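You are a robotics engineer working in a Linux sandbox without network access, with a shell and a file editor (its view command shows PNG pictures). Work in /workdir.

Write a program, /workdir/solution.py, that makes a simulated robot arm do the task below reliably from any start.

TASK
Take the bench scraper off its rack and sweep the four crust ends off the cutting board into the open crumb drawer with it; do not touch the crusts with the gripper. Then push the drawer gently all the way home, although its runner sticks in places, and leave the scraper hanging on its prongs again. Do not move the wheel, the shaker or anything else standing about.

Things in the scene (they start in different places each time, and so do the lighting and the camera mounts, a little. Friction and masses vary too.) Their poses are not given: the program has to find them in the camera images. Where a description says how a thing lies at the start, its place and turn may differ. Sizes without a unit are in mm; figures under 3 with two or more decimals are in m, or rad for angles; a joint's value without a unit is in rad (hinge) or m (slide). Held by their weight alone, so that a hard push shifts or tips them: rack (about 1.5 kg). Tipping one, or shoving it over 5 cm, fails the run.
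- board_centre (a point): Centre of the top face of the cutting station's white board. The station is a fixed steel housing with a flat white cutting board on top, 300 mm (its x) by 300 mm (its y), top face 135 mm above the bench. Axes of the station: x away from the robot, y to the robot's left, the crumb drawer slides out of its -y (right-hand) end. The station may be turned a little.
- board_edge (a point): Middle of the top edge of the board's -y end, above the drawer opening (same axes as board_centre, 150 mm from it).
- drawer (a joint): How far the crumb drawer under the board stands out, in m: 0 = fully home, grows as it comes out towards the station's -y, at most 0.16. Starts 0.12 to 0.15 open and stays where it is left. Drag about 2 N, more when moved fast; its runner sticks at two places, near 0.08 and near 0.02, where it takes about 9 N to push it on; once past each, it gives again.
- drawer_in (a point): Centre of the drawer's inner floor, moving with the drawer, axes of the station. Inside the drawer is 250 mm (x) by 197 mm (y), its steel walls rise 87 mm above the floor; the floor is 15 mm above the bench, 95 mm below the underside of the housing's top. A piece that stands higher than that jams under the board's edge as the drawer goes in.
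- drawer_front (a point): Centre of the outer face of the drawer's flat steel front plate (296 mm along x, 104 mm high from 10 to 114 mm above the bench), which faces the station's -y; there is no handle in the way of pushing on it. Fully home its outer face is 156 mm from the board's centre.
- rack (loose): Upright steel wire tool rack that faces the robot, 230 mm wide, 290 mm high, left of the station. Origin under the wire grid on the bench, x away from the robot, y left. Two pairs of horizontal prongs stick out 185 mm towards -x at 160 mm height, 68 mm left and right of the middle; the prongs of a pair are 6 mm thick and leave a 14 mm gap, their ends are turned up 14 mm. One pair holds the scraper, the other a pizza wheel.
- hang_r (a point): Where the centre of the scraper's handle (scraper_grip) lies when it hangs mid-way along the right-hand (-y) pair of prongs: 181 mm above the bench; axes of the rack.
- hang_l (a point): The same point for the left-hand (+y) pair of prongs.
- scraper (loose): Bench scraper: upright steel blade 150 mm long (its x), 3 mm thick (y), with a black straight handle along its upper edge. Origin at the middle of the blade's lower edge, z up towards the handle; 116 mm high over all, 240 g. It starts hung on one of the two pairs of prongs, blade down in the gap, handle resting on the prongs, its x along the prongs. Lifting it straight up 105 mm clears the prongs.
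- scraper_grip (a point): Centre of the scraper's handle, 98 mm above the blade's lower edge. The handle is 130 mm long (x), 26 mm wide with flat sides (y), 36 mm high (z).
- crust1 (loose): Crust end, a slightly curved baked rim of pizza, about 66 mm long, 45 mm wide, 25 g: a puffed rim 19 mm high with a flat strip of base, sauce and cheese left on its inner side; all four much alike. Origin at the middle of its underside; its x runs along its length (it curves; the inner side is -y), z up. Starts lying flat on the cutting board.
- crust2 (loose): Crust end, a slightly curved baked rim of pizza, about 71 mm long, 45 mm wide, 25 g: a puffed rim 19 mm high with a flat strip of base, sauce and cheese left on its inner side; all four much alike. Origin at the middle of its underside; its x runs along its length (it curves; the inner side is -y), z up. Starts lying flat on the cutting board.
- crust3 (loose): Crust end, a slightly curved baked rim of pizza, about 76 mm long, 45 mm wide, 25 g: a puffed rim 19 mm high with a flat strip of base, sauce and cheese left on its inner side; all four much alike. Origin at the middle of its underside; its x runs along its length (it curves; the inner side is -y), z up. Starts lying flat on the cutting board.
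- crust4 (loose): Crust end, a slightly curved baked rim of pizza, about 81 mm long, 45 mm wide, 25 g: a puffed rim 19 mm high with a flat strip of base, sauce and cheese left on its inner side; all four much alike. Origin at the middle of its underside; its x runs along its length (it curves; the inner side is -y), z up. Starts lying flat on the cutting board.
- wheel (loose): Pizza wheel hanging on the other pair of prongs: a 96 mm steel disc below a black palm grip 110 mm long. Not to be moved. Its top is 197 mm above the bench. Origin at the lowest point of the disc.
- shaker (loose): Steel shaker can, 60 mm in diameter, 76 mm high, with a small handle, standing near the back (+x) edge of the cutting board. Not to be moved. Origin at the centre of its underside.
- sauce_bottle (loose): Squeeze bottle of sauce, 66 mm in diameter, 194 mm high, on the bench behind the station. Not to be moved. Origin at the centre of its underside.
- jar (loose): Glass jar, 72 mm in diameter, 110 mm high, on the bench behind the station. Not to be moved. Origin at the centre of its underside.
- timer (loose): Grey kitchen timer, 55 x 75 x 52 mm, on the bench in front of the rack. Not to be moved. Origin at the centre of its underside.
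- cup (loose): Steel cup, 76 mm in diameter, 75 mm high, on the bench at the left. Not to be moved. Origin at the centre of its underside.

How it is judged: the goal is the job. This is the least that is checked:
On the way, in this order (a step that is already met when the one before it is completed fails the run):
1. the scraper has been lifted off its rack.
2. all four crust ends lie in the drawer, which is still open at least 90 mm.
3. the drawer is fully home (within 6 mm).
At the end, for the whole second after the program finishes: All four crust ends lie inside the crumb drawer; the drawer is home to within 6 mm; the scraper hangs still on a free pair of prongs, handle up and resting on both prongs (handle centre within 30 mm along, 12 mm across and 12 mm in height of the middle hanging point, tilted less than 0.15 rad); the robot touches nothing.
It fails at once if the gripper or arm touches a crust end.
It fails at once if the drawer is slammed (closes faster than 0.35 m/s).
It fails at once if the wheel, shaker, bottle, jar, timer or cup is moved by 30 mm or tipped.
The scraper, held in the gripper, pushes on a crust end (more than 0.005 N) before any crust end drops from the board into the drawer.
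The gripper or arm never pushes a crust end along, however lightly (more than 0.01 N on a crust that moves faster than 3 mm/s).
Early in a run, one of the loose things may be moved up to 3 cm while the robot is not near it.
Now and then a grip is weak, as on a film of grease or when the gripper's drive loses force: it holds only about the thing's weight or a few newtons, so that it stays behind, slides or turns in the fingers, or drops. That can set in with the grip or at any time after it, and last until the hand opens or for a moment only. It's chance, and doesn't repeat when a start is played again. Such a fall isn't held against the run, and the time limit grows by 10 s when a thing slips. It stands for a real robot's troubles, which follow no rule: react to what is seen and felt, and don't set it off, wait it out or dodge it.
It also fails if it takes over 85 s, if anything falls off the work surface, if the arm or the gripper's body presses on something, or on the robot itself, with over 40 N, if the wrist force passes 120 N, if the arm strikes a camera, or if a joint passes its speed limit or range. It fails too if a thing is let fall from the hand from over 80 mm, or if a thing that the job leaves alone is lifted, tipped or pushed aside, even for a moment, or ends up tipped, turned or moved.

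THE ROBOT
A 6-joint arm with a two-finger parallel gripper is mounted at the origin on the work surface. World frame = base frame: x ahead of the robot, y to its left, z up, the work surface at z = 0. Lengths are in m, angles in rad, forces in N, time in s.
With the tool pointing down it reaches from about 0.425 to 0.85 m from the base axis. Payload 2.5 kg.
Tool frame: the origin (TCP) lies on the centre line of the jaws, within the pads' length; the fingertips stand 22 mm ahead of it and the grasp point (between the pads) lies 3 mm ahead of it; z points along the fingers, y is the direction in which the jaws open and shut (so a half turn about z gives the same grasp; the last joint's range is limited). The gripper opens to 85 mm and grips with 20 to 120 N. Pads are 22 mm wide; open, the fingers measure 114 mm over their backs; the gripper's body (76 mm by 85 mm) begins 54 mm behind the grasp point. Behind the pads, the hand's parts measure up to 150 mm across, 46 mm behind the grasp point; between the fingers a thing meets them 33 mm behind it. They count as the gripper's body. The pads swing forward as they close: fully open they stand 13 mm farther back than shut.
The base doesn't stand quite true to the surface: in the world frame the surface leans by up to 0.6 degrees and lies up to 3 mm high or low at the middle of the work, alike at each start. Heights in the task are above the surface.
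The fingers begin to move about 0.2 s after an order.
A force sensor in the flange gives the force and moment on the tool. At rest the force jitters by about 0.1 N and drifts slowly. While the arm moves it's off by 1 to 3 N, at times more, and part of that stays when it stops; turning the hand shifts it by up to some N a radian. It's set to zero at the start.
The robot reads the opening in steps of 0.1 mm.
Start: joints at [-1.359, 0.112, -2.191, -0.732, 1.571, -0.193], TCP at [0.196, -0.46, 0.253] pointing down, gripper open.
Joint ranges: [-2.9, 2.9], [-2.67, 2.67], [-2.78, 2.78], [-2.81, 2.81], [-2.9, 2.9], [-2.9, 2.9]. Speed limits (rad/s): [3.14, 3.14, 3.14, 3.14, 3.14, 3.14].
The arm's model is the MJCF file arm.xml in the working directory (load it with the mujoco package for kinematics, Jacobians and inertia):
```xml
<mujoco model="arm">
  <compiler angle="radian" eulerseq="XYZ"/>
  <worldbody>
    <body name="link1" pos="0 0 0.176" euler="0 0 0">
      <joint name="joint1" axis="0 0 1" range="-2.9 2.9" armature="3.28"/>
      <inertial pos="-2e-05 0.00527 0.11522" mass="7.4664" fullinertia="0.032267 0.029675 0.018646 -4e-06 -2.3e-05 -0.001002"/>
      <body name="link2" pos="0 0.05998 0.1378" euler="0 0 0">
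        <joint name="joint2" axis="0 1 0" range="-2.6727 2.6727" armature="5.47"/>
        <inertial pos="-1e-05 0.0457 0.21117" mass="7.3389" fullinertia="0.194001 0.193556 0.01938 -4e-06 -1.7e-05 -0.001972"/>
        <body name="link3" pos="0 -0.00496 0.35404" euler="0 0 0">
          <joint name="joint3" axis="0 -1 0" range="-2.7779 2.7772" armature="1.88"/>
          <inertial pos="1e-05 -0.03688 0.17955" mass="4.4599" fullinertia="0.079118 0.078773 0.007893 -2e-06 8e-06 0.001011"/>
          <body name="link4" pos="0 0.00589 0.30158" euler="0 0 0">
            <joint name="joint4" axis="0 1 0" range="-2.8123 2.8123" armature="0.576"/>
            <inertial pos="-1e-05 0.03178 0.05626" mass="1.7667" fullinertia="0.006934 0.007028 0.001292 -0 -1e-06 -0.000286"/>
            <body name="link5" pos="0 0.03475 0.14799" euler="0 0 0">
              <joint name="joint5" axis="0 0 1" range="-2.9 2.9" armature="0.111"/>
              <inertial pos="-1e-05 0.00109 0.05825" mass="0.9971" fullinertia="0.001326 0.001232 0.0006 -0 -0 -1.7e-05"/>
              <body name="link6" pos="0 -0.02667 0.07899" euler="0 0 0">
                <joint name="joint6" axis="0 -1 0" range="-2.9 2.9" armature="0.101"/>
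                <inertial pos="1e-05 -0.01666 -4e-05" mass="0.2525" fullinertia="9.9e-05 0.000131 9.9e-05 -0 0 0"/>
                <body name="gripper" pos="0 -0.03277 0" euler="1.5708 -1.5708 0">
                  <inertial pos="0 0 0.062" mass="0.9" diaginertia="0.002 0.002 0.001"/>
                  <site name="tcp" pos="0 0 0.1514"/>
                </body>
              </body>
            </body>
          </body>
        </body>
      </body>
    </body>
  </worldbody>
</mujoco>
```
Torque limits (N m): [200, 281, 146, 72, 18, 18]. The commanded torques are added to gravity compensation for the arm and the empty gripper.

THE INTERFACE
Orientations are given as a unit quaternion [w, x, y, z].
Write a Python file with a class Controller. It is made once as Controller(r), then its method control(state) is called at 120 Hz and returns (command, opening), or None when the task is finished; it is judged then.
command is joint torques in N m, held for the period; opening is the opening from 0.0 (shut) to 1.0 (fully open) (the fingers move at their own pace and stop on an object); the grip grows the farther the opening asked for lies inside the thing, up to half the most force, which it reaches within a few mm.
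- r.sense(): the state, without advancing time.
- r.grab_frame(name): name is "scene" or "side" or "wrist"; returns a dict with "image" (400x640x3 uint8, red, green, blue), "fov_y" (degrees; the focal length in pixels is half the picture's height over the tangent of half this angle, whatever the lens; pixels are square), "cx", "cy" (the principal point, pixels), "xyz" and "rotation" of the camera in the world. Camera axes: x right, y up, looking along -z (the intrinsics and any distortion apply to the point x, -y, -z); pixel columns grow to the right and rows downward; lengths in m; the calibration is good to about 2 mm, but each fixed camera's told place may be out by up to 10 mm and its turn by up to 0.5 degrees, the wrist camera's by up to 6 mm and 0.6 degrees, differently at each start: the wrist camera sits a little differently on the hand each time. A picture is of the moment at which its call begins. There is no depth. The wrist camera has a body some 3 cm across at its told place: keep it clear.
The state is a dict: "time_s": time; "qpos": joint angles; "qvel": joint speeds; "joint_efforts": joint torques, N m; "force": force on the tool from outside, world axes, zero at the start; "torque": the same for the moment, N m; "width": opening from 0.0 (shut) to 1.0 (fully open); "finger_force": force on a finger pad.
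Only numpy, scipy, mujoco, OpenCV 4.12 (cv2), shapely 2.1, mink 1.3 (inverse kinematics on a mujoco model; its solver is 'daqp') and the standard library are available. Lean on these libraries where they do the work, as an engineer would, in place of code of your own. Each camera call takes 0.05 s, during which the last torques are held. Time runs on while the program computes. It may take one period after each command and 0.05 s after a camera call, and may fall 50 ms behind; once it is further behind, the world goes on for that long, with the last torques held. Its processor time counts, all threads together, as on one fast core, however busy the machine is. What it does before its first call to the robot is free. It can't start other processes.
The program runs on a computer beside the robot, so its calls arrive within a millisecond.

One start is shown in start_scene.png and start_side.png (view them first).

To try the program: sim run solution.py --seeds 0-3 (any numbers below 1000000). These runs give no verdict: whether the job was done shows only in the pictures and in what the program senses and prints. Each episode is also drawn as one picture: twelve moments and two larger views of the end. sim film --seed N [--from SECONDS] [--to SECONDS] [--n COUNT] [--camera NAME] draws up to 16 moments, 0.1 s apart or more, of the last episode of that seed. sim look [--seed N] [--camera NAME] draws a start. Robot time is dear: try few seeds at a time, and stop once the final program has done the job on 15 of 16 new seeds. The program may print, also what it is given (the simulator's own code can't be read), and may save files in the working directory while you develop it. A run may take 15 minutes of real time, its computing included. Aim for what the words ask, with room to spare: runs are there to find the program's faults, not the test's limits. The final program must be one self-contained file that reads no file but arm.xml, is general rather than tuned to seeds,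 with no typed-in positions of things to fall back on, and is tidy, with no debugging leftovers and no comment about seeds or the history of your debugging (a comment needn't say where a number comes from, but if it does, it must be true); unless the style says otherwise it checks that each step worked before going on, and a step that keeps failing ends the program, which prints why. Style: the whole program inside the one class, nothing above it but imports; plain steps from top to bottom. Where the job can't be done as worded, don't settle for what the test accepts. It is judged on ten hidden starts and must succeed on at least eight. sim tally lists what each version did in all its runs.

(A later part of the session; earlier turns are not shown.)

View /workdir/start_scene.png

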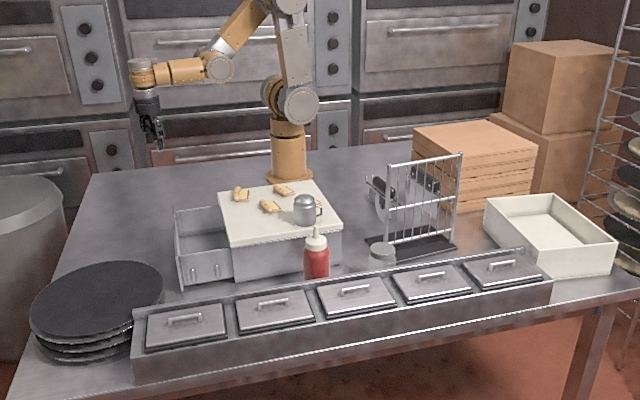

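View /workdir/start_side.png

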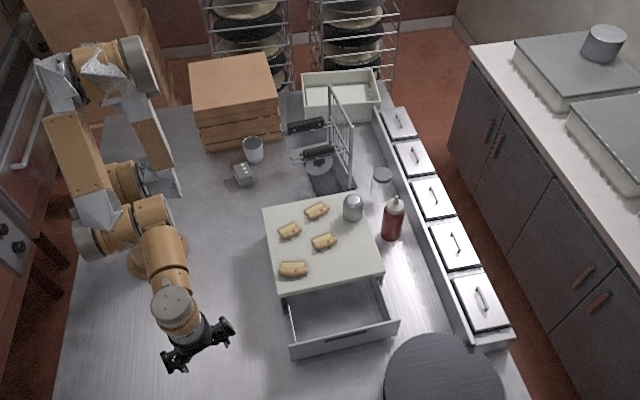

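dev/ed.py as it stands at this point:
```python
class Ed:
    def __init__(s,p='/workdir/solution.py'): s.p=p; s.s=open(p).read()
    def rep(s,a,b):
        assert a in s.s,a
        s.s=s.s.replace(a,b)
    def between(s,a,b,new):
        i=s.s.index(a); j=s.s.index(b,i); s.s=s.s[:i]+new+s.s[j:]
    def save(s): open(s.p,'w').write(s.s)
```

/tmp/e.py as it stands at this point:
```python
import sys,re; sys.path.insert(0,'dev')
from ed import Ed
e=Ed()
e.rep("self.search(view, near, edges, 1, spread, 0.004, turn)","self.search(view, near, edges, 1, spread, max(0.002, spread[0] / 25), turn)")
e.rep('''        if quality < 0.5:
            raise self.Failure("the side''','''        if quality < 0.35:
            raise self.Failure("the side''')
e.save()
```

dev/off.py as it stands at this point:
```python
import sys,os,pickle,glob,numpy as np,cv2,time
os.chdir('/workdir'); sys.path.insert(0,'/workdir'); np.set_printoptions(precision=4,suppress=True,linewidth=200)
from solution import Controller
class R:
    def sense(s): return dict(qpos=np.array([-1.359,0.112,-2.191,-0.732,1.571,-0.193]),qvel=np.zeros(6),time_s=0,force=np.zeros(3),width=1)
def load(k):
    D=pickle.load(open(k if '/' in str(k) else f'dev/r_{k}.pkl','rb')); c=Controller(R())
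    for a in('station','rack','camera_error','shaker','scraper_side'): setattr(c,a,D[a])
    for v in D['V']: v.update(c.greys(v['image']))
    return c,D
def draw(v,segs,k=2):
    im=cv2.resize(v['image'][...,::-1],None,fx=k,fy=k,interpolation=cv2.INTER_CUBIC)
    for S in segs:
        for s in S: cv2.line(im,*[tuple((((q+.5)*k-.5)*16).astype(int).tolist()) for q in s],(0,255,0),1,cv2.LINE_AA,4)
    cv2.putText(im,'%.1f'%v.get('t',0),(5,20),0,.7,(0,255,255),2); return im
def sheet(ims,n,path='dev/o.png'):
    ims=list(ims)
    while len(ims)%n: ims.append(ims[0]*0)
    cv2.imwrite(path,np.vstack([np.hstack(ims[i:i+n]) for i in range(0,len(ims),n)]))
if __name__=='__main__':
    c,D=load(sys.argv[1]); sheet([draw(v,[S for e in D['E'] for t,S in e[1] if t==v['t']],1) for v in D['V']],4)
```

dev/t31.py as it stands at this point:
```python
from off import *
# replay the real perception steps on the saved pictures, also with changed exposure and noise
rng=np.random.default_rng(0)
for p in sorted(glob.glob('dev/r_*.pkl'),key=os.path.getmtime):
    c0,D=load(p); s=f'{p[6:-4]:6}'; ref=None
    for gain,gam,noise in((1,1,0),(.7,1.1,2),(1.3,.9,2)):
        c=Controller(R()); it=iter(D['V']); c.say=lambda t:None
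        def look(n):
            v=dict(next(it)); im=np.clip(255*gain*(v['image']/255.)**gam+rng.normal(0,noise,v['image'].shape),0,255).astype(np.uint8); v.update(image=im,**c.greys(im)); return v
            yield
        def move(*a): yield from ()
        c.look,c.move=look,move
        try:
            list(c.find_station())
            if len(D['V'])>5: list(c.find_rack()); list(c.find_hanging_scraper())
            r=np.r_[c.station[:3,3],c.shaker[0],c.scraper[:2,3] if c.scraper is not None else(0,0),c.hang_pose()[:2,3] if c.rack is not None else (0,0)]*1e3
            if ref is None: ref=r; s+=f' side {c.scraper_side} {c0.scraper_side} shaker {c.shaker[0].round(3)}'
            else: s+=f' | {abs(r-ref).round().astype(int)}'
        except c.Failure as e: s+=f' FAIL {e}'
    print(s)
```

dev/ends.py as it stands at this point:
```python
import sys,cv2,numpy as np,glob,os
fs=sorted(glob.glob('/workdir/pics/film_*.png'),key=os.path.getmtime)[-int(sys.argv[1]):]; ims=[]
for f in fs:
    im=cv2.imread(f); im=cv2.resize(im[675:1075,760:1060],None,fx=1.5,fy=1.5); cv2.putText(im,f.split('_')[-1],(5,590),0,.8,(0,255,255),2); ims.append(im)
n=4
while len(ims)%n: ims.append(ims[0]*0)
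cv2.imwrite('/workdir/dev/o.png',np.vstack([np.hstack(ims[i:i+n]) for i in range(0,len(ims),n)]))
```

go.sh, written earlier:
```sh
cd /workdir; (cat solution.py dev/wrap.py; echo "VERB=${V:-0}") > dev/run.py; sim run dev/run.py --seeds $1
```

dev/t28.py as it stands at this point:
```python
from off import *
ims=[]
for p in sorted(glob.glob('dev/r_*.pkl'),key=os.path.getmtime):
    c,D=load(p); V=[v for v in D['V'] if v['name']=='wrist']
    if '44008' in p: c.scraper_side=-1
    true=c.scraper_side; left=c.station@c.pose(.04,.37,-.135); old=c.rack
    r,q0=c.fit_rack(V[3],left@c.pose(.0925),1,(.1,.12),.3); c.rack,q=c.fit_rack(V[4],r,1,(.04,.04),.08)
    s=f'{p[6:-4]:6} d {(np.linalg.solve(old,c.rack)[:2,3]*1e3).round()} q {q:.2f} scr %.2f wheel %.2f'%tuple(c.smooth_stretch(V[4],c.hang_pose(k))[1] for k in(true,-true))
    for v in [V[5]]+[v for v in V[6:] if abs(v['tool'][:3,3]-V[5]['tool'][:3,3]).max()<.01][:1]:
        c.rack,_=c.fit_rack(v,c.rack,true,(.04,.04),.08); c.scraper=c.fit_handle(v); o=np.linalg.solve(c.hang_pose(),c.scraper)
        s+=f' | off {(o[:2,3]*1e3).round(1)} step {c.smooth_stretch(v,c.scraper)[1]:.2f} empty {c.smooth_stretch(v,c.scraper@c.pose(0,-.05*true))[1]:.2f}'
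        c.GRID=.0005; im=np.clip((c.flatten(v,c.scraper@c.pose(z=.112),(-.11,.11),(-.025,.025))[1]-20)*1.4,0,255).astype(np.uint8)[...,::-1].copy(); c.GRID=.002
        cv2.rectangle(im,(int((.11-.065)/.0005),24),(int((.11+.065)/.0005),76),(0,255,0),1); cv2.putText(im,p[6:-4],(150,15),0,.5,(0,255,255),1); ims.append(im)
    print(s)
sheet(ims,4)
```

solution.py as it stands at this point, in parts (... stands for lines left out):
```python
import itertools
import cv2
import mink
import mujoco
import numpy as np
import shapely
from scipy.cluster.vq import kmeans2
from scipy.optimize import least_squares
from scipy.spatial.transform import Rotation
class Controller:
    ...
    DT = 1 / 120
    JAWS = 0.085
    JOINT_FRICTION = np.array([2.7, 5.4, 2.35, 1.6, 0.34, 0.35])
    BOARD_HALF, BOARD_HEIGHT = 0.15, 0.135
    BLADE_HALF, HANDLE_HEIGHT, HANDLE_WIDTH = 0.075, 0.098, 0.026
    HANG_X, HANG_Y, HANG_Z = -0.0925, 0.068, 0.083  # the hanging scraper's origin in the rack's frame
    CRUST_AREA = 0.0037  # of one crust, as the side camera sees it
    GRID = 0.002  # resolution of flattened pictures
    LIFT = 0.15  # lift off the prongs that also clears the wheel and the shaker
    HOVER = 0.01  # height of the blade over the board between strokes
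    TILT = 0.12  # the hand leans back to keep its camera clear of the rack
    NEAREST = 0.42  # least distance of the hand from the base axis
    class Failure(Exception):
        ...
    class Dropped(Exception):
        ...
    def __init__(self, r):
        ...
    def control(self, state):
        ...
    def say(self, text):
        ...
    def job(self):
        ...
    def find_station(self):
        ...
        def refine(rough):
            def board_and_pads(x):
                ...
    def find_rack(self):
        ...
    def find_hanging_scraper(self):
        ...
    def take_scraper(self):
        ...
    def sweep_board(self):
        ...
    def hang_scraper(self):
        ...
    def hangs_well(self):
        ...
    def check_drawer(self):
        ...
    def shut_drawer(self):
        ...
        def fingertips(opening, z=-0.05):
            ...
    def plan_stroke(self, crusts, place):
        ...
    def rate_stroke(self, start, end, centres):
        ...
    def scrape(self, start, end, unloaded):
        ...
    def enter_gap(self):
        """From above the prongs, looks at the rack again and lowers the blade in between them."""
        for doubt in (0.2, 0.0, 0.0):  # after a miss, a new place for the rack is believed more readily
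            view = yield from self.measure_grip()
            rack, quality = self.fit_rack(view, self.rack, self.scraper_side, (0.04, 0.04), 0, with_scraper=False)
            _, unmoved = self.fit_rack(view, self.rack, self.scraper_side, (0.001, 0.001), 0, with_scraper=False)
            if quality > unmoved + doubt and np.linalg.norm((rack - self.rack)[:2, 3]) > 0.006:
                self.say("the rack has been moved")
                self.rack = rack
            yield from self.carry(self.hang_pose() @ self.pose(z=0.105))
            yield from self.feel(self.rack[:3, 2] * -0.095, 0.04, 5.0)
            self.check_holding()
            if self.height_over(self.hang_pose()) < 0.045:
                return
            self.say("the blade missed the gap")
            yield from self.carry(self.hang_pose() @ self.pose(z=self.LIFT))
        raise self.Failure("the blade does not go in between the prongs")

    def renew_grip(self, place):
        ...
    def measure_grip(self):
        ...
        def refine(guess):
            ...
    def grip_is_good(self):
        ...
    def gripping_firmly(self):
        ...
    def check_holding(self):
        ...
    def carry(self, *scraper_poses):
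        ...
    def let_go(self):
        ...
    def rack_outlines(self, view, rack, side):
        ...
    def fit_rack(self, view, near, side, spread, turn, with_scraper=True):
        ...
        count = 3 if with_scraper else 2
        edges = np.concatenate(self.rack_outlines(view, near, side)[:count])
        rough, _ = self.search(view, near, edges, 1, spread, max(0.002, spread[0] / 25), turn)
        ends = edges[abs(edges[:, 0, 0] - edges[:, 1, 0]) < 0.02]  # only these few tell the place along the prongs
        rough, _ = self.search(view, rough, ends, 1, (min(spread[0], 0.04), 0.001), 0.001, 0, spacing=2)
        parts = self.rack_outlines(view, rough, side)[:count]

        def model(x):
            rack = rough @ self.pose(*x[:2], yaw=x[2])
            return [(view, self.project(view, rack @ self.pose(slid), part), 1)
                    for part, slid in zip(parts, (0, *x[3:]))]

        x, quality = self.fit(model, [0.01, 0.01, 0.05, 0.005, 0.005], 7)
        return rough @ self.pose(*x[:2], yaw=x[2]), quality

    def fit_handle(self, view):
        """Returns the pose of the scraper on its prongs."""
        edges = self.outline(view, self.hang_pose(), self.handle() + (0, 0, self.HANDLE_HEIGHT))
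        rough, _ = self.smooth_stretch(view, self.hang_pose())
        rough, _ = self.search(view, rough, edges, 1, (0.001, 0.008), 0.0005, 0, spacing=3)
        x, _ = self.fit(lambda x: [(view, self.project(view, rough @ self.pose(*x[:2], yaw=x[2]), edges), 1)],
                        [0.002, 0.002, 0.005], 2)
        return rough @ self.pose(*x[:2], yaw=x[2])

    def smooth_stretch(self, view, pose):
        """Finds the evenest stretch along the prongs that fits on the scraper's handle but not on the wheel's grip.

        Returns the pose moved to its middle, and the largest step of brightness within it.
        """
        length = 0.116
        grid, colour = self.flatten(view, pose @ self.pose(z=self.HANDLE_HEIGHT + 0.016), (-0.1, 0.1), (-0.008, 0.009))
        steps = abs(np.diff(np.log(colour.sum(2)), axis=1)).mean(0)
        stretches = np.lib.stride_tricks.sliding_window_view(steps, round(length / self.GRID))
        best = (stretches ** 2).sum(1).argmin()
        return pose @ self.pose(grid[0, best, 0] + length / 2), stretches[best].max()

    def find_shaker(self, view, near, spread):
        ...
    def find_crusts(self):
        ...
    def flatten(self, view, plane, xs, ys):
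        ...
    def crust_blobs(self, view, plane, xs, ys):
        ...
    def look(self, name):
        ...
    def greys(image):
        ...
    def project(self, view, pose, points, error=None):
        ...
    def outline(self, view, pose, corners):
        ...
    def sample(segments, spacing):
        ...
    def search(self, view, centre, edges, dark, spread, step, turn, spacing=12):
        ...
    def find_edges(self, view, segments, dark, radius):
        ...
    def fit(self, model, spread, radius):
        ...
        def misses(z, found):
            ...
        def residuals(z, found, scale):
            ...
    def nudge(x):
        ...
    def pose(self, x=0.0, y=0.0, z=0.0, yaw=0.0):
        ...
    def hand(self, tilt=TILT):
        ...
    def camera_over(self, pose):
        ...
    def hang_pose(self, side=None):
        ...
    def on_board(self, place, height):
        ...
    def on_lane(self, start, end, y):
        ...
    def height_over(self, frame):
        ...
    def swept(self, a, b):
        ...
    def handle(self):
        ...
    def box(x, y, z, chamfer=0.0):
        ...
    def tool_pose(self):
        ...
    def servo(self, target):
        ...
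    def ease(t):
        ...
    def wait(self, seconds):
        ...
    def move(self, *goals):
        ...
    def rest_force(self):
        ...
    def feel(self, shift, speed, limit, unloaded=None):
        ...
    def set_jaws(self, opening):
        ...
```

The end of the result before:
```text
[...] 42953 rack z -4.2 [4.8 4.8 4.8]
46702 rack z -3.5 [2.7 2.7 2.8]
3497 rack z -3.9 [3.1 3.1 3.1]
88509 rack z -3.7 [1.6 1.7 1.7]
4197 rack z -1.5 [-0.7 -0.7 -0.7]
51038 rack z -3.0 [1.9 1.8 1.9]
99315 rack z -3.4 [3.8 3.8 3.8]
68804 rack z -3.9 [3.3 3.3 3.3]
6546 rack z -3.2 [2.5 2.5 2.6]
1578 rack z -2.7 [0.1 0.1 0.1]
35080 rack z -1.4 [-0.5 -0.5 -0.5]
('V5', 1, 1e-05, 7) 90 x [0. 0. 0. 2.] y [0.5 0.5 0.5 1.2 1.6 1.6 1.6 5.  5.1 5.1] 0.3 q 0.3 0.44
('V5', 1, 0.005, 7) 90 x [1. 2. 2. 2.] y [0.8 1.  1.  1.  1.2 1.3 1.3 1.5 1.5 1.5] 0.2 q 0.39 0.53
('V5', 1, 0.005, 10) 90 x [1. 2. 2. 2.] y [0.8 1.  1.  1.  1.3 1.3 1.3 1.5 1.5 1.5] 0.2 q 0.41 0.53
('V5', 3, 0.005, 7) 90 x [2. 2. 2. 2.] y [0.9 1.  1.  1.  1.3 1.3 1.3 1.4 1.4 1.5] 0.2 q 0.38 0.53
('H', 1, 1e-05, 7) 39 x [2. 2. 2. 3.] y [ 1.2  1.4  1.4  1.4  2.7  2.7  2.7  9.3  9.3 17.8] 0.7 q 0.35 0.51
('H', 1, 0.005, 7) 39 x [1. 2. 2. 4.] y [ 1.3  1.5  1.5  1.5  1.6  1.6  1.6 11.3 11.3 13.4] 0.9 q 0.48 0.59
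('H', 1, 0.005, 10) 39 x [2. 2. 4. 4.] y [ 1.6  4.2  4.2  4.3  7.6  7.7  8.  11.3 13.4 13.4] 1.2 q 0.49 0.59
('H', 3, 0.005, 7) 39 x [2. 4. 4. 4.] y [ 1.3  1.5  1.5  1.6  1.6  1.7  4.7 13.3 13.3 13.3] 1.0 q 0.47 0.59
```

```bash
cd /workdir; cat > /tmp/e.py <<'E'
import sys,re; sys.path.insert(0,'dev')
from ed import Ed
e=Ed()
e.between('''        def model(x):
            rack = rough @''','''    def fit_handle''','''        def model(x):  # the height x[2] only takes up the error in scale
            return [(view, self.project(view, rough @ self.pose(*x[:4]) @ self.pose(slid), part), 1)
                    for part, slid in zip(parts, (0, *x[4:]))]

        x, quality = self.fit(model, [0.01, 0.01, 0.005, 0.05, 0.005, 0.005], 7)
        return rough @ self.pose(*x[:2], yaw=x[3]), quality

''')
e.save()
E
python /tmp/e.py; cat > dev/t37.py <<'E'
from off import *
rng=np.random.default_rng(0)
def pert(v,gain,gam):
    v=dict(v); im=np.clip(255*gain*(v['image']/255.)**gam+rng.normal(0,1.5,v['image'].shape),0,255).astype(np.uint8); v.update(image=im,**Controller.greys(im)); return v
for p in sorted(glob.glob('dev/r_*.pkl'),key=os.path.getmtime):
    c,D=load(p); V=[v for v in D['V'] if v['name']=='wrist']
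    H=[v for v in V if abs(v['tool'][2,3]-.337)<.012 and v['t']>20 and v['tool'][1,3]>.1]
    if not H: continue
    sd=c.scraper_side; c.rack,_=c.fit_rack(V[5],c.rack,sd,(.04,.04),.08); s=f'{p[6:-4]:6}'
    for d in [(0,0)]*4+[(0,.02),(0,-.02),(.015,.015),(0,.01),(.025,0)]:
        v=pert(H[0],rng.uniform(.7,1.25),rng.uniform(.9,1.1)); old=c.rack@c.pose(*d); rk,q=c.fit_rack(v,old,sd,(.04,.04),0,False); _,u=c.fit_rack(v,old,sd,(.001,.001),0,False)
        s+=f' {q-u:5.2f}/{np.linalg.norm(np.linalg.solve(c.rack,rk)[:2,3])*1e3:2.0f}'
    print(s)
E
python dev/t37.py; python dev/t31.py | grep -v "| \[0 0 0 0 0 0 0 0 0\] | \[0 0 0 0 0 0 0 0 0\]"; python dev/t28.py 2>/dev/null| cut -c1-120
```

```text
472     0.00/ 0  0.00/ 0  0.00/ 0  0.00/ 0  0.16/ 0  0.15/ 0  0.45/ 0  0.18/ 0  0.27/ 0
94880  -0.00/ 1  0.01/ 1 -0.00/ 1 -0.01/ 1  0.16/ 1  0.22/ 1  0.35/ 1 -0.00/ 1  0.21/ 1
68723   0.01/ 1 -0.00/ 1  0.00/ 1  0.00/ 1  0.24/ 1  0.18/ 1  0.43/ 1 -0.00/ 1  0.27/ 1
4850    0.02/ 0  0.00/ 0 -0.02/ 0  0.01/ 0  0.09/ 0  0.04/ 0  0.29/ 0  0.00/ 0  0.19/ 0
84554   0.00/ 1  0.00/ 1  0.01/ 1 -0.00/ 1  0.19/ 1  0.29/ 1  0.31/ 1  0.14/ 1  0.23/ 1
22836   0.00/ 0 -0.01/ 0  0.00/ 0  0.00/ 0  0.23/ 0  0.35/ 0  0.24/ 0  0.12/ 0  0.21/ 0
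49897  -0.01/ 1 -0.01/ 1  0.01/ 1 -0.00/ 1  0.03/ 1 -0.02/ 1  0.26/ 1  0.13/ 1  0.17/ 1
32731   0.01/ 1 -0.00/ 1  0.00/ 1  0.01/ 1  0.20/ 1  0.24/ 1  0.25/ 1  0.11/ 1  0.18/ 1
4095    0.02/ 1 -0.00/ 1  0.00/ 1 -0.00/ 1  0.17/ 1  0.23/ 1  0.42/ 1  0.19/ 1  0.26/ 1
59181  -0.01/ 2  0.00/ 2 -0.00/ 2 -0.00/ 2  0.01/ 2  0.28/ 2  0.16/ 2  0.02/ 2  0.18/ 2
31700   0.01/ 0  0.00/ 0 -0.00/ 0  0.01/ 1  0.16/ 0  0.16/ 0  0.35/ 0  0.21/ 0  0.22/ 0
73268   0.00/ 1  0.00/ 1  0.00/ 1  0.00/ 1  0.29/ 1  0.29/ 1  0.42/ 1  0.22/ 1  0.26/ 1
87768  -0.00/11  0.00/12 -0.02/12  0.05/15  0.18/12 -0.04/12  0.21/11  0.07/12  0.20/12
29672  side -1 -1 shaker [0.109 0.002] | [ 0  0  0  0  0  2 14  2 14] | [0 0 0 0 0 0 2 0 1]
98821  side 1 1 shaker [0.109 0.018] | [0 0 0 0 0 0 0 0 0] | [0 0 0 0 0 1 2 0 1]
472    side 1 1 shaker [0.109 0.01 ] | [0 0 0 2 0 0 0 0 0] | [0 0 0 0 0 0 0 0 0]
94880  side 1 1 shaker [0.107 0.052] | [0 0 0 0 0 0 0 0 0] | [0 0 0 0 4 0 0 0 0]
73268  side 1 1 shaker [ 0.111 -0.01 ] | [0 0 0 0 0 0 0 0 0] | [0 0 0 0 0 1 0 0 0]
87768  side -1 -1 shaker [0.107 0.098] | [0 0 0 0 0 0 0 0 0] | [0 0 0 0 0 4 0 0 0]
37111  side -1 -1 shaker [ 0.111 -0.006] | [0 0 0 0 0 0 0 0 0] | [0 0 0 0 0 4 0 0 0]
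69219  side -1 -1 shaker [0.115 0.028] | [0 0 0 2 4 0 0 0 0] | [0 0 0 0 0 0 0 0 0]
46702  side 1 1 shaker [0.115 0.086] | [0 0 0 0 2 0 0 0 0] | [0 0 0 0 0 0 0 0 0]
51038  side 1 1 shaker [0.115 0.006] | [0 0 0 0 0 0 0 0 0] | [0 0 0 2 0 0 0 0 0]
99315  side -1 -1 shaker [0.113 0.026] | [0 0 0 0 0 0 0 0 0] | [0 0 0 0 0 2 0 0 0]
68804  side -1 -1 shaker [ 0.113 -0.002] | [0 0 0 0 0 0 0 0 0] | [0 0 0 0 0 1 0 0 0]
6546   side 1 1 shaker [0.115 0.054] | [0 0 0 0 2 0 0 0 0] | [0 0 0 0 0 0 0 0 0]
29672  d [-0. -3.] q 0.48 scr 0.05 wheel 0.57 | off [ 0.8 -0.3] step 0.06 empty 0.31
98821  d [3. 2.] q 0.54 scr 0.04 wheel 0.39 | off [ 8. -0.] step 0.07 empty 0.47
472    d [-0. -0.] q 0.49 scr 0.05 wheel 0.55 | off [ 2.8 -0.4] step 0.05 empty 0.72 | off [ 3.5 -0.4] step 0.06 empty 0
96323  d [ 0. -2.] q 0.49 scr 0.04 wheel 0.25 | off [ 0.6 -0. ] step 0.05 empty 0.25
94880  d [-0.  1.] q 0.50 scr 0.04 wheel 0.49 | off [-1.2 -0.1] step 0.05 empty 0.24 | off [0.4 0. ] step 0.04 empty 0.4
68723  d [0. 2.] q 0.53 scr 0.05 wheel 0.45 | off [-1.5  0.4] step 0.04 empty 0.30 | off [-0.1  0.3] step 0.06 empty 0.4
4850   d [ 0. -3.] q 0.48 scr 0.07 wheel 0.52 | off [ 1.6 -0.6] step 0.05 empty 0.35 | off [ 0.7 -0.1] step 0.04 empty 0
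84554  d [0. 1.] q 0.48 scr 0.05 wheel 0.53 | off [-5.6  0.1] step 0.05 empty 0.43 | off [-2.9  0. ] step 0.05 empty 0.2
22836  d [0. 2.] q 0.50 scr 0.04 wheel 0.40 | off [-4.3 -0.1] step 0.04 empty 0.45 | off [ 3.9 -0.3] step 0.06 empty 0.2
49897  d [-0. -3.] q 0.45 scr 0.06 wheel 0.39 | off [2.  0.1] step 0.05 empty 0.29 | off [0.5 0.1] step 0.05 empty 0.29
32731  d [0. 3.] q 0.59 scr 0.07 wheel 0.51 | off [-3.4 -0.1] step 0.07 empty 0.75 | off [-5.8 -0.1] step 0.09 empty 0.5
4095   d [0. 1.] q 0.52 scr 0.04 wheel 0.33 | off [-0.5 -0.4] step 0.04 empty 0.47 | off [ 0.9 -0. ] step 0.04 empty 0.6
59181  d [-0. -5.] q 0.53 scr 0.06 wheel 0.48 | off [0.3 0.1] step 0.04 empty 0.76 | off [-1.6  0.3] step 0.07 empty 0.8
31700  d [-0.  1.] q 0.50 scr 0.04 wheel 0.34 | off [ 0.7 -0. ] step 0.04 empty 0.56 | off [-0.3 -0.1] step 0.04 empty 0
73268  d [-5.  1.] q 0.55 scr 0.05 wheel 0.44 | off [-0.5  0. ] step 0.05 empty 0.49 | off [-0.2 -0.2] step 0.06 empty 0
87768  d [-0. -4.] q 0.46 scr 0.05 wheel 0.32 | off [-3. -0.] step 0.04 empty 0.39 | off [-0.1  0.2] step 0.05 empty 0.5
44008  d [-1. -1.] q 0.46 scr 0.07 wheel 0.31 | off [-0.5 -2.9] step 0.10 empty 0.32
37111  d [-0. -2.] q 0.43 scr 0.08 wheel 0.55 | off [-0.2 -0.6] step 0.05 empty 0.43
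35877  d [0. 1.] q 0.53 scr 0.04 wheel 0.41 | off [ 0.6 -0.2] step 0.05 empty 0.35
69219  d [-0. -1.] q 0.47 scr 0.07 wheel 0.49 | off [ 0.2 -0.9] step 0.06 empty 0.43
42953  d [0. 1.] q 0.51 scr 0.04 wheel 0.34 | off [-1.9 -0.4] step 0.04 empty 0.70
46702  d [-1.  3.] q 0.51 scr 0.05 wheel 0.52 | off [-1.2 -0.1] step 0.07 empty 0.63
3497   d [4. 1.] q 0.53 scr 0.08 wheel 0.57 | off [ 5.3 -0.2] step 0.09 empty 0.48
88509  d [0. 2.] q 0.58 scr 0.05 wheel 0.38 | off [-1.8 -0.1] step 0.03 empty 0.55
4197   d [0. 1.] q 0.61 scr 0.04 wheel 0.54 | off [-1.2 -0.2] step 0.07 empty 0.58
51038  d [0. 1.] q 0.59 scr 0.05 wheel 0.42 | off [1.1 0.1] step 0.05 empty 0.45
99315  d [ 0. -1.] q 0.47 scr 0.04 wheel 0.30 | off [1.1 0.1] step 0.05 empty 0.37
68804  d [-0. -2.] q 0.46 scr 0.05 wheel 0.40 | off [ 1.5 -0.1] step 0.06 empty 0.36
6546   d [1. 2.] q 0.46 scr 0.05 wheel 0.48 | off [ 1.4 -0.1] step 0.08 empty 0.33
1578   d [-0.  1.] q 0.50 scr 0.06 wheel 0.47 | off [ 0.1 -0.3] step 0.07 empty 0.51
35080  d [0. 1.] q 0.59 scr 0.04 wheel 0.32 | off [-2.3 -0.2] step 0.05 empty 0.48
```

```bash
cd /workdir; sed -i 's/for doubt in (0.2, 0.0, 0.0)/for doubt in (0.1, 0.0, 0.0)/' solution.py; awk 'length>120' solution.py; python -m pyflakes solution.py 2>/dev/null; md5sum solution.py; sim run solution.py --seeds 5000-5003 | grep -v "drawn\|printed"; python dev/ends.py 4
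```

View /workdir/dev/o.png

```text
9f6734b192956869c154d04377c74840  solution.py
seed 5000: ran (47.38 s, 0.62 s of it while the program computed)
  peaks (forces smoothed over 0.04 s; joint_speed as a share of its limit): {'wrist_N': 18.63, 'joint_speed': 0.52}
      3.8 s  station at [ 0.508 -0.12   0.129], shaker on it at [0.113 0.002]
      7.3 s  rack at [ 0.645  0.263 -0.002], scraper on the right
     11.4 s  scraper in hand
     11.6 s  4 on the board; sweeping from [-0.05   0.144  0.   ] to [-0.03  -0.147  0.   ]
     21.8 s  board clear
     31.4 s  the scraper hangs [0. 0.] mm from the middle of its prongs
     44.8 s  drawer home, its stop felt -0.3 mm from where it was expected
     46.1 s  done
seed 5001: ran (47.9 s, 0.71 s of it while the program computed)
  peaks (forces smoothed over 0.04 s; joint_speed as a share of its limit): {'wrist_N': 20.22, 'joint_speed': 0.53}
      3.8 s  station at [ 0.512 -0.129  0.128], shaker on it at [0.115 0.054]
      7.3 s  rack at [ 0.657  0.227 -0.005], scraper on the left
     11.4 s  scraper in hand
     11.6 s  4 on the board; sweeping from [-0.045  0.136  0.   ] to [-0.045 -0.147  0.   ]
     21.9 s  board clear
     31.8 s  the scraper hangs [ 0.1 -0.2] mm from the middle of its prongs
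     45.4 s  drawer home, its stop felt -1.6 mm from where it was expected
     46.6 s  done
seed 5002: ran (47.87 s, 0.68 s of it while the program computed)
  peaks (forces smoothed over 0.04 s; joint_speed as a share of its limit): {'wrist_N': 20.31, 'joint_speed': 0.51}
      3.9 s  station at [ 0.52 -0.06  0.13], shaker on it at [0.109 0.042]
      7.5 s  rack at [ 0.648  0.276 -0.004], scraper on the left
     11.6 s  scraper in hand
     11.7 s  4 on the board; sweeping from [-0.04   0.146  0.   ] to [-0.04  -0.147  0.   ]
     22.1 s  board clear
     31.9 s  the scraper hangs [ 0.4 -0.3] mm from the middle of its prongs
     45.3 s  drawer home, its stop felt 0.4 mm from where it was expected
     46.6 s  done
seed 5003: ran (47.57 s, 0.73 s of it while the program computed)
  peaks (forces smoothed over 0.04 s; joint_speed as a share of its limit): {'wrist_N': 19.47, 'joint_speed': 0.52}
      3.8 s  station at [ 0.51  -0.126  0.129], shaker on it at [0.107 0.066]
      7.4 s  rack at [ 0.643  0.284 -0.001], scraper on the right
     11.5 s  scraper in hand
     11.7 s  4 on the board; sweeping from [-0.055  0.154  0.   ] to [-0.035 -0.147  0.   ]
     21.9 s  board clear
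     31.6 s  the scraper hangs [-0.  0.] mm from the middle of its prongs
     45.0 s  drawer home, its stop felt -0.5 mm from where it was expected
     46.3 s  done
4 run
```

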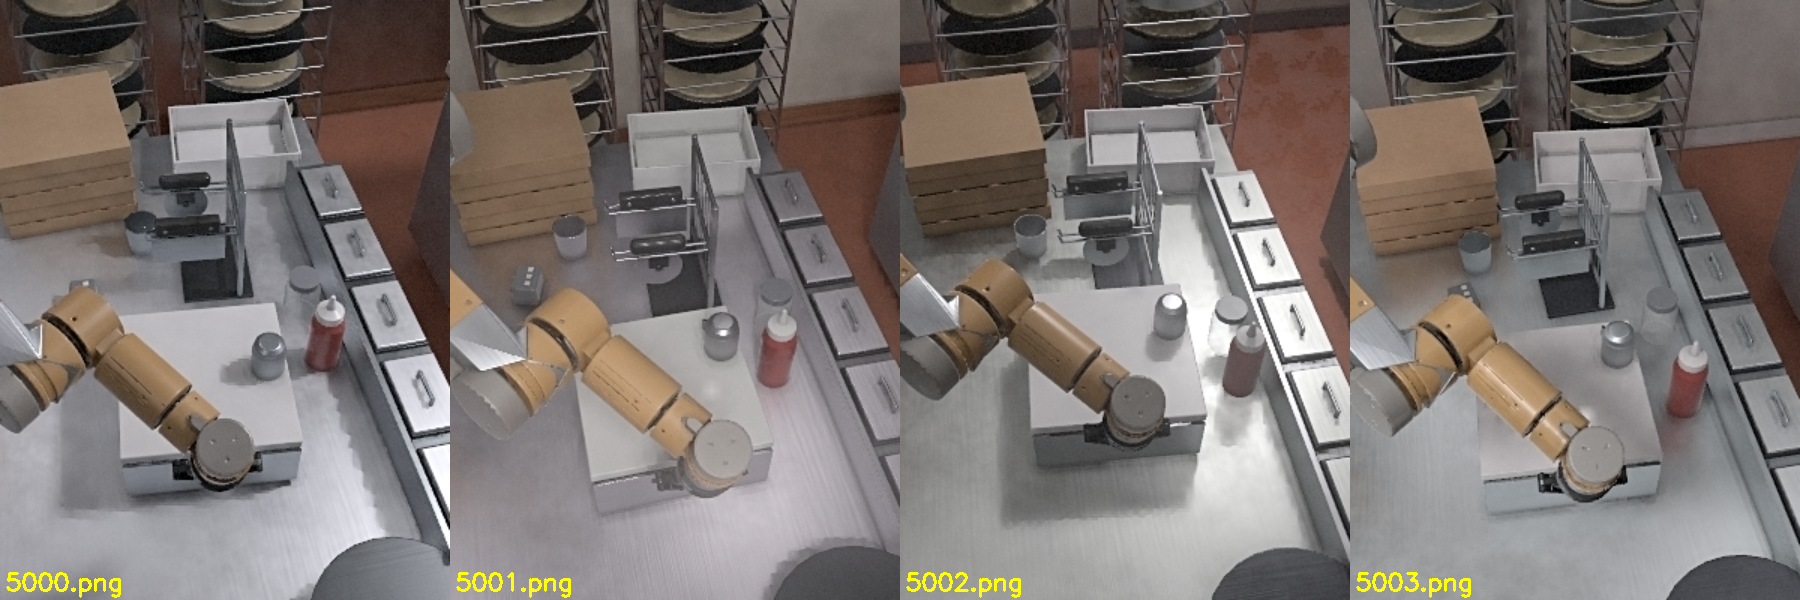

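```bash
cd /workdir; sim run solution.py --seeds 5004-5007 | grep -v "drawn\|printed"; python dev/ends.py 4
```

View /workdir/dev/o.png

```text
seed 5004: ran (33.22 s, 0.71 s of it while the program computed)
  peaks (forces smoothed over 0.04 s; joint_speed as a share of its limit): {'wrist_N': 5.93, 'joint_speed': 0.39}
      3.9 s  station at [ 0.514 -0.065  0.129], shaker on it at [0.113 0.026]
      7.3 s  rack at [ 0.648  0.301 -0.004], scraper on the left
     11.5 s  scraper in hand
     11.6 s  4 on the board; sweeping from [-0.04   0.142  0.   ] to [-0.04  -0.147  0.   ]
     22.0 s  board clear
     31.9 s  giving up: the scraper is not on its prongs
seed 5005: ran (47.83 s, 0.84 s of it while the program computed)
  peaks (forces smoothed over 0.04 s; joint_speed as a share of its limit): {'wrist_N': 20.42, 'joint_speed': 0.51}
      3.9 s  station at [ 0.523 -0.055  0.129], shaker on it at [0.113 0.038]
      7.5 s  rack at [ 0.67   0.316 -0.002], scraper on the right
     11.7 s  scraper in hand
     11.8 s  4 on the board; sweeping from [-0.05   0.164  0.   ] to [-0.01  -0.147  0.   ]
     22.2 s  board clear
     31.9 s  the scraper hangs [0.7 0. ] mm from the middle of its prongs
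     45.3 s  drawer home, its stop felt -0.4 mm from where it was expected
     46.5 s  done
seed 5006: ran (48.13 s, 0.68 s of it while the program computed)
  peaks (forces smoothed over 0.04 s; joint_speed as a share of its limit): {'wrist_N': 19.95, 'joint_speed': 0.52}
      3.9 s  station at [ 0.518 -0.086  0.129], shaker on it at [0.111 0.006]
      7.3 s  rack at [ 0.638  0.302 -0.003], scraper on the left
     11.4 s  scraper in hand
     11.6 s  4 on the board; sweeping from [-0.045  0.158  0.   ] to [-0.025 -0.147  0.   ]
     22.1 s  board clear
     32.0 s  the scraper hangs [ 0.1 -0.1] mm from the middle of its prongs
     45.6 s  drawer home, its stop felt -0.7 mm from where it was expected
     46.8 s  done
seed 5007: ran (47.26 s, 0.69 s of it while the program computed)
  peaks (forces smoothed over 0.04 s; joint_speed as a share of its limit): {'wrist_N': 20.05, 'joint_speed': 0.52}
      3.9 s  station at [ 0.525 -0.086  0.129], shaker on it at [0.117 0.01 ]
      7.4 s  rack at [ 0.635  0.294 -0.004], scraper on the right
     11.5 s  scraper in hand
     11.6 s  4 on the board; sweeping from [-0.03   0.136  0.   ] to [-0.01  -0.147  0.   ]
     21.8 s  board clear
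     31.4 s  the scraper hangs [0.3 0.1] mm from the middle of its prongs
     44.7 s  drawer home, its stop felt 0.2 mm from where it was expected
     46.0 s  done
4 run
```

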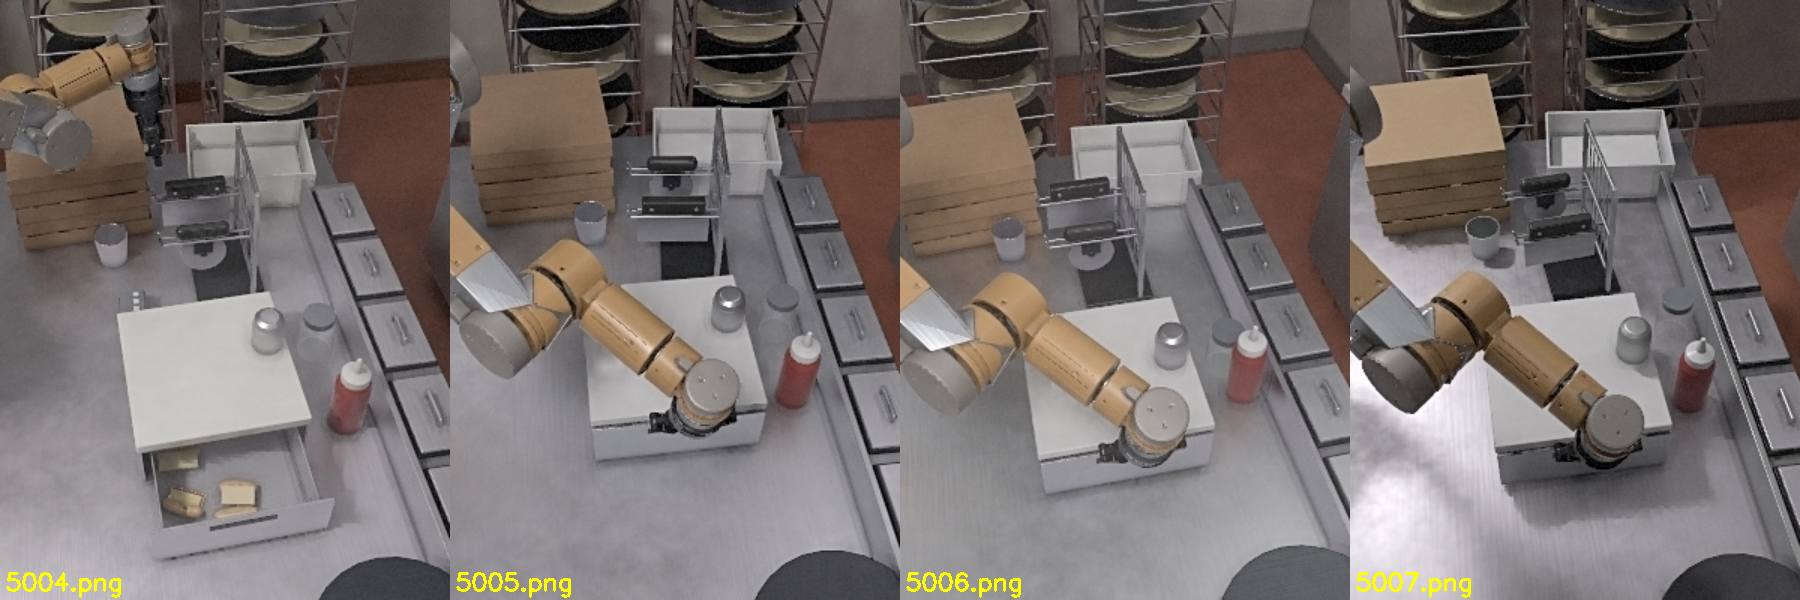

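```bash
cd /workdir; bash dev/go.sh 5004 | grep -v drawn; cat > dev/t38.py <<'E'
from off import *
p=max(glob.glob('dev/r_*.pkl'),key=os.path.getmtime); c,D=load(p); V=[v for v in D['V'] if v['name']=='wrist']; ims=[]
for v in [V[5]]+[v for v in V[6:] if abs(v['tool'][:3,3]-V[5]['tool'][:3,3]).max()<.01][:1]:
    c.rack,q=c.fit_rack(v,c.rack,c.scraper_side,(.04,.04),.08); s=c.fit_handle(v); print(q,np.linalg.solve(c.hang_pose(),s)[:2,3],c.smooth_stretch(v,s)[1],c.smooth_stretch(v,c.hang_pose())[1])
    g,col=c.flatten(v,s@c.pose(z=.114),(-.1,.1),(-.008,.009)); print((abs(np.diff(np.log(col.sum(2)),axis=1)).mean(0)*100).round().astype(int))
    ims.append(draw(v,[c.project(v,s,c.outline(v,s,c.handle()+(0,0,.098)))]+[c.project(v,c.rack,e) for e in c.rack_outlines(v,c.rack,c.scraper_side)[:2]],3)[:780,650:1550])
sheet(ims,2)
E
python dev/t38.py
```

View /workdir/dev/o.png

```text
seed 5004: ran (33.19 s, 0.66 s of it while the program computed)
  peaks (forces smoothed over 0.04 s; joint_speed as a share of its limit): {'wrist_N': 7.43, 'joint_speed': 0.39}
  printed:
          blobs [(3.8, [425, -151]), (4.2, [523, -93]), (4.5, [435, -32]), (3.7, [528, 36]), (11.8, [410, 279])]
      3.9 s  station at [ 0.514 -0.065  0.129], shaker on it at [0.113 0.026]
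          lean [7.5 3.2]
      7.3 s  rack at [ 0.648  0.301 -0.004], scraper on the left
     11.4 s  scraper in hand
          blobs [(3.4, [-92, -81]), (3.7, [8, -27]), (4.1, [-79, 37]), (3.3, [16, 102])]
     11.6 s  4 on the board; sweeping from [-0.04   0.142  0.   ] to [-0.04  -0.147  0.   ]
          contact height [-0.8, -1.0, -1.3, -1.6, -1.8]
          blobs []
     21.9 s  board clear
     31.8 s  giving up: the scraper is not on its prongs
    saved 81698
1 run
0.50702703 [-0.0008 -0.0001] 0.13472465932005376 0.17271151956371256
[ 5 10 10  7  9  9  7  7  4  3  4  2  4  4  4  4  4 85 24 17 13 15 13 10  7 10  8  8  6  8 11 13 11 11 10  5  7  8  6  5  4  3  4  6  4  5  7  6  7  7  5  4  4  6  4  3  6  8  4  4  5  5  4  7  5  5
  5  3  3  4  4  4  6  5  4  3  7  4  4  5 18 10 34  7 32  7  3  5  3  3 33 38 16 27 21 40  5  4  3]
0.47446904 [ 0.     -0.0006] 0.17026069980880354 0.1862120061615764
[11 10  8 10  6 11 12  5  4  3  4  7  4  1  4 10  5 79 16 18 10 13 16 21 15 17 10  8 11 16 14 10 13  9  8  7  7  5  9  4  6  6  7  5  6  7  6  8  6  4  6  6  8  4  5  6  5  3  5  6  3  4  4  4  4  7
  4  4  4  6  4  5  5  7  3  3  6  4  4  3 13 15 16 37 11  2  2  4  2 15  6 45 25 29 31  2  2  2 37]
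```

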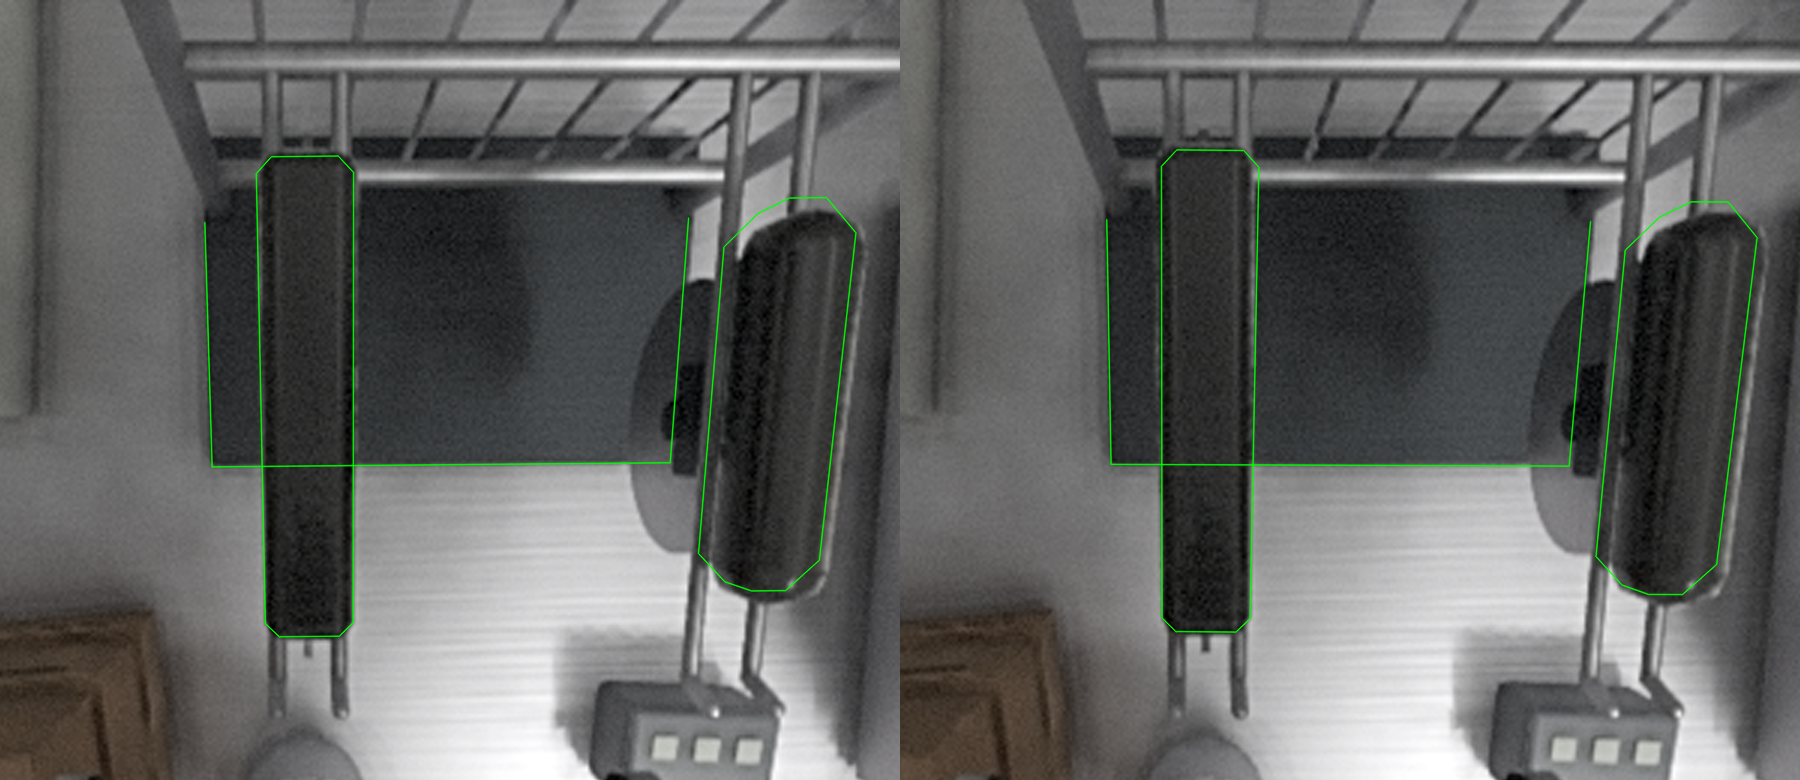

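```bash
cd /workdir; cat > /tmp/e.py <<'E'
import sys,re; sys.path.insert(0,'dev')
from ed import Ed
e=Ed()
e.rep("steps = abs(np.diff(np.log(colour.sum(2)), axis=1)).mean(0)","steps = abs(np.diff(np.log(colour.mean((0, 2)) + 20)))  # the offset keeps noise in the dark from counting")
e.save()
E
python /tmp/e.py; awk 'length>120' solution.py; cat > dev/t39.py <<'E'
from off import *
rng=np.random.default_rng(0); A={}
def pert(v,gain,n):
    v=dict(v); v['image']=np.clip(gain*v['image']+rng.normal(0,n,v['image'].shape[:2]+(1,)),0,255).astype(np.uint8); return v
for p in sorted(glob.glob('dev/r_*.pkl'),key=os.path.getmtime):
    c,D=load(p); V=[v for v in D['V'] if v['name']=='wrist']
    if len(V)<6 or '44008' in p: continue
    sd=c.scraper_side; r4,_=c.fit_rack(V[4],c.rack,1,(.04,.04),.08)
    for v in [V[5]]+[v for v in V[6:] if abs(v['tool'][:3,3]-V[5]['tool'][:3,3]).max()<.01][:1]:
        r5,_=c.fit_rack(v,c.rack,sd,(.04,.04),.08); c.rack=r5; s=c.fit_handle(v)
        for g,n in((1,0),(.7,4),(1.25,4)):
            w=pert(v,g,n); a=lambda k,x:A.setdefault((g,k),[]).append(x)
            c.rack=r5; a('present',c.smooth_stretch(w,s)[1]); a('empty',c.smooth_stretch(w,s@c.pose(0,-.05*sd))[1]); a('x',abs(np.linalg.solve(s,c.smooth_stretch(w,c.hang_pose())[0])[0,3])*1e3)
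            c.rack=r4; w=pert(V[4],g,n); x,y=(c.smooth_stretch(w,c.hang_pose(k))[1] for k in(sd,-sd)); a('wheel/scr',y/x)
for k,v in A.items(): v=np.sort(v); print(k,len(v),v[:4].round(2),v[-4:].round(2))
E
python dev/t39.py
```

```text
(1, 'present') 45 [0.02 0.02 0.02 0.02] [0.05 0.07 0.07 0.08]
(1, 'empty') 45 [0.2  0.2  0.22 0.22] [0.56 0.58 0.62 0.7 ]
(1, 'x') 45 [0.05 0.06 0.07 0.16] [2.5  2.62 2.78 2.9 ]
(1, 'wheel/scr') 45 [5.74 7.19 8.35 8.74] [14.92 15.48 15.48 16.64]
(0.7, 'present') 45 [0.03 0.03 0.03 0.03] [0.07 0.07 0.08 0.08]
(0.7, 'empty') 45 [0.18 0.2  0.2  0.2 ] [0.47 0.5  0.54 0.63]
(0.7, 'x') 45 [0.12 0.16 0.18 0.29] [5.45 5.72 5.93 6.26]
(0.7, 'wheel/scr') 45 [3.39 4.37 4.75 4.96] [ 9.58  9.64  9.72 11.91]
(1.25, 'present') 45 [0.03 0.03 0.03 0.03] [0.07 0.07 0.09 0.1 ]
(1.25, 'empty') 45 [0.21 0.22 0.23 0.23] [0.6  0.61 0.67 0.75]
(1.25, 'x') 45 [0.03 0.05 0.07 0.16] [2.78 2.92 4.95 5.47]
(1.25, 'wheel/scr') 45 [4.27 5.35 6.14 6.45] [11.8  12.25 12.82 14.38]
```

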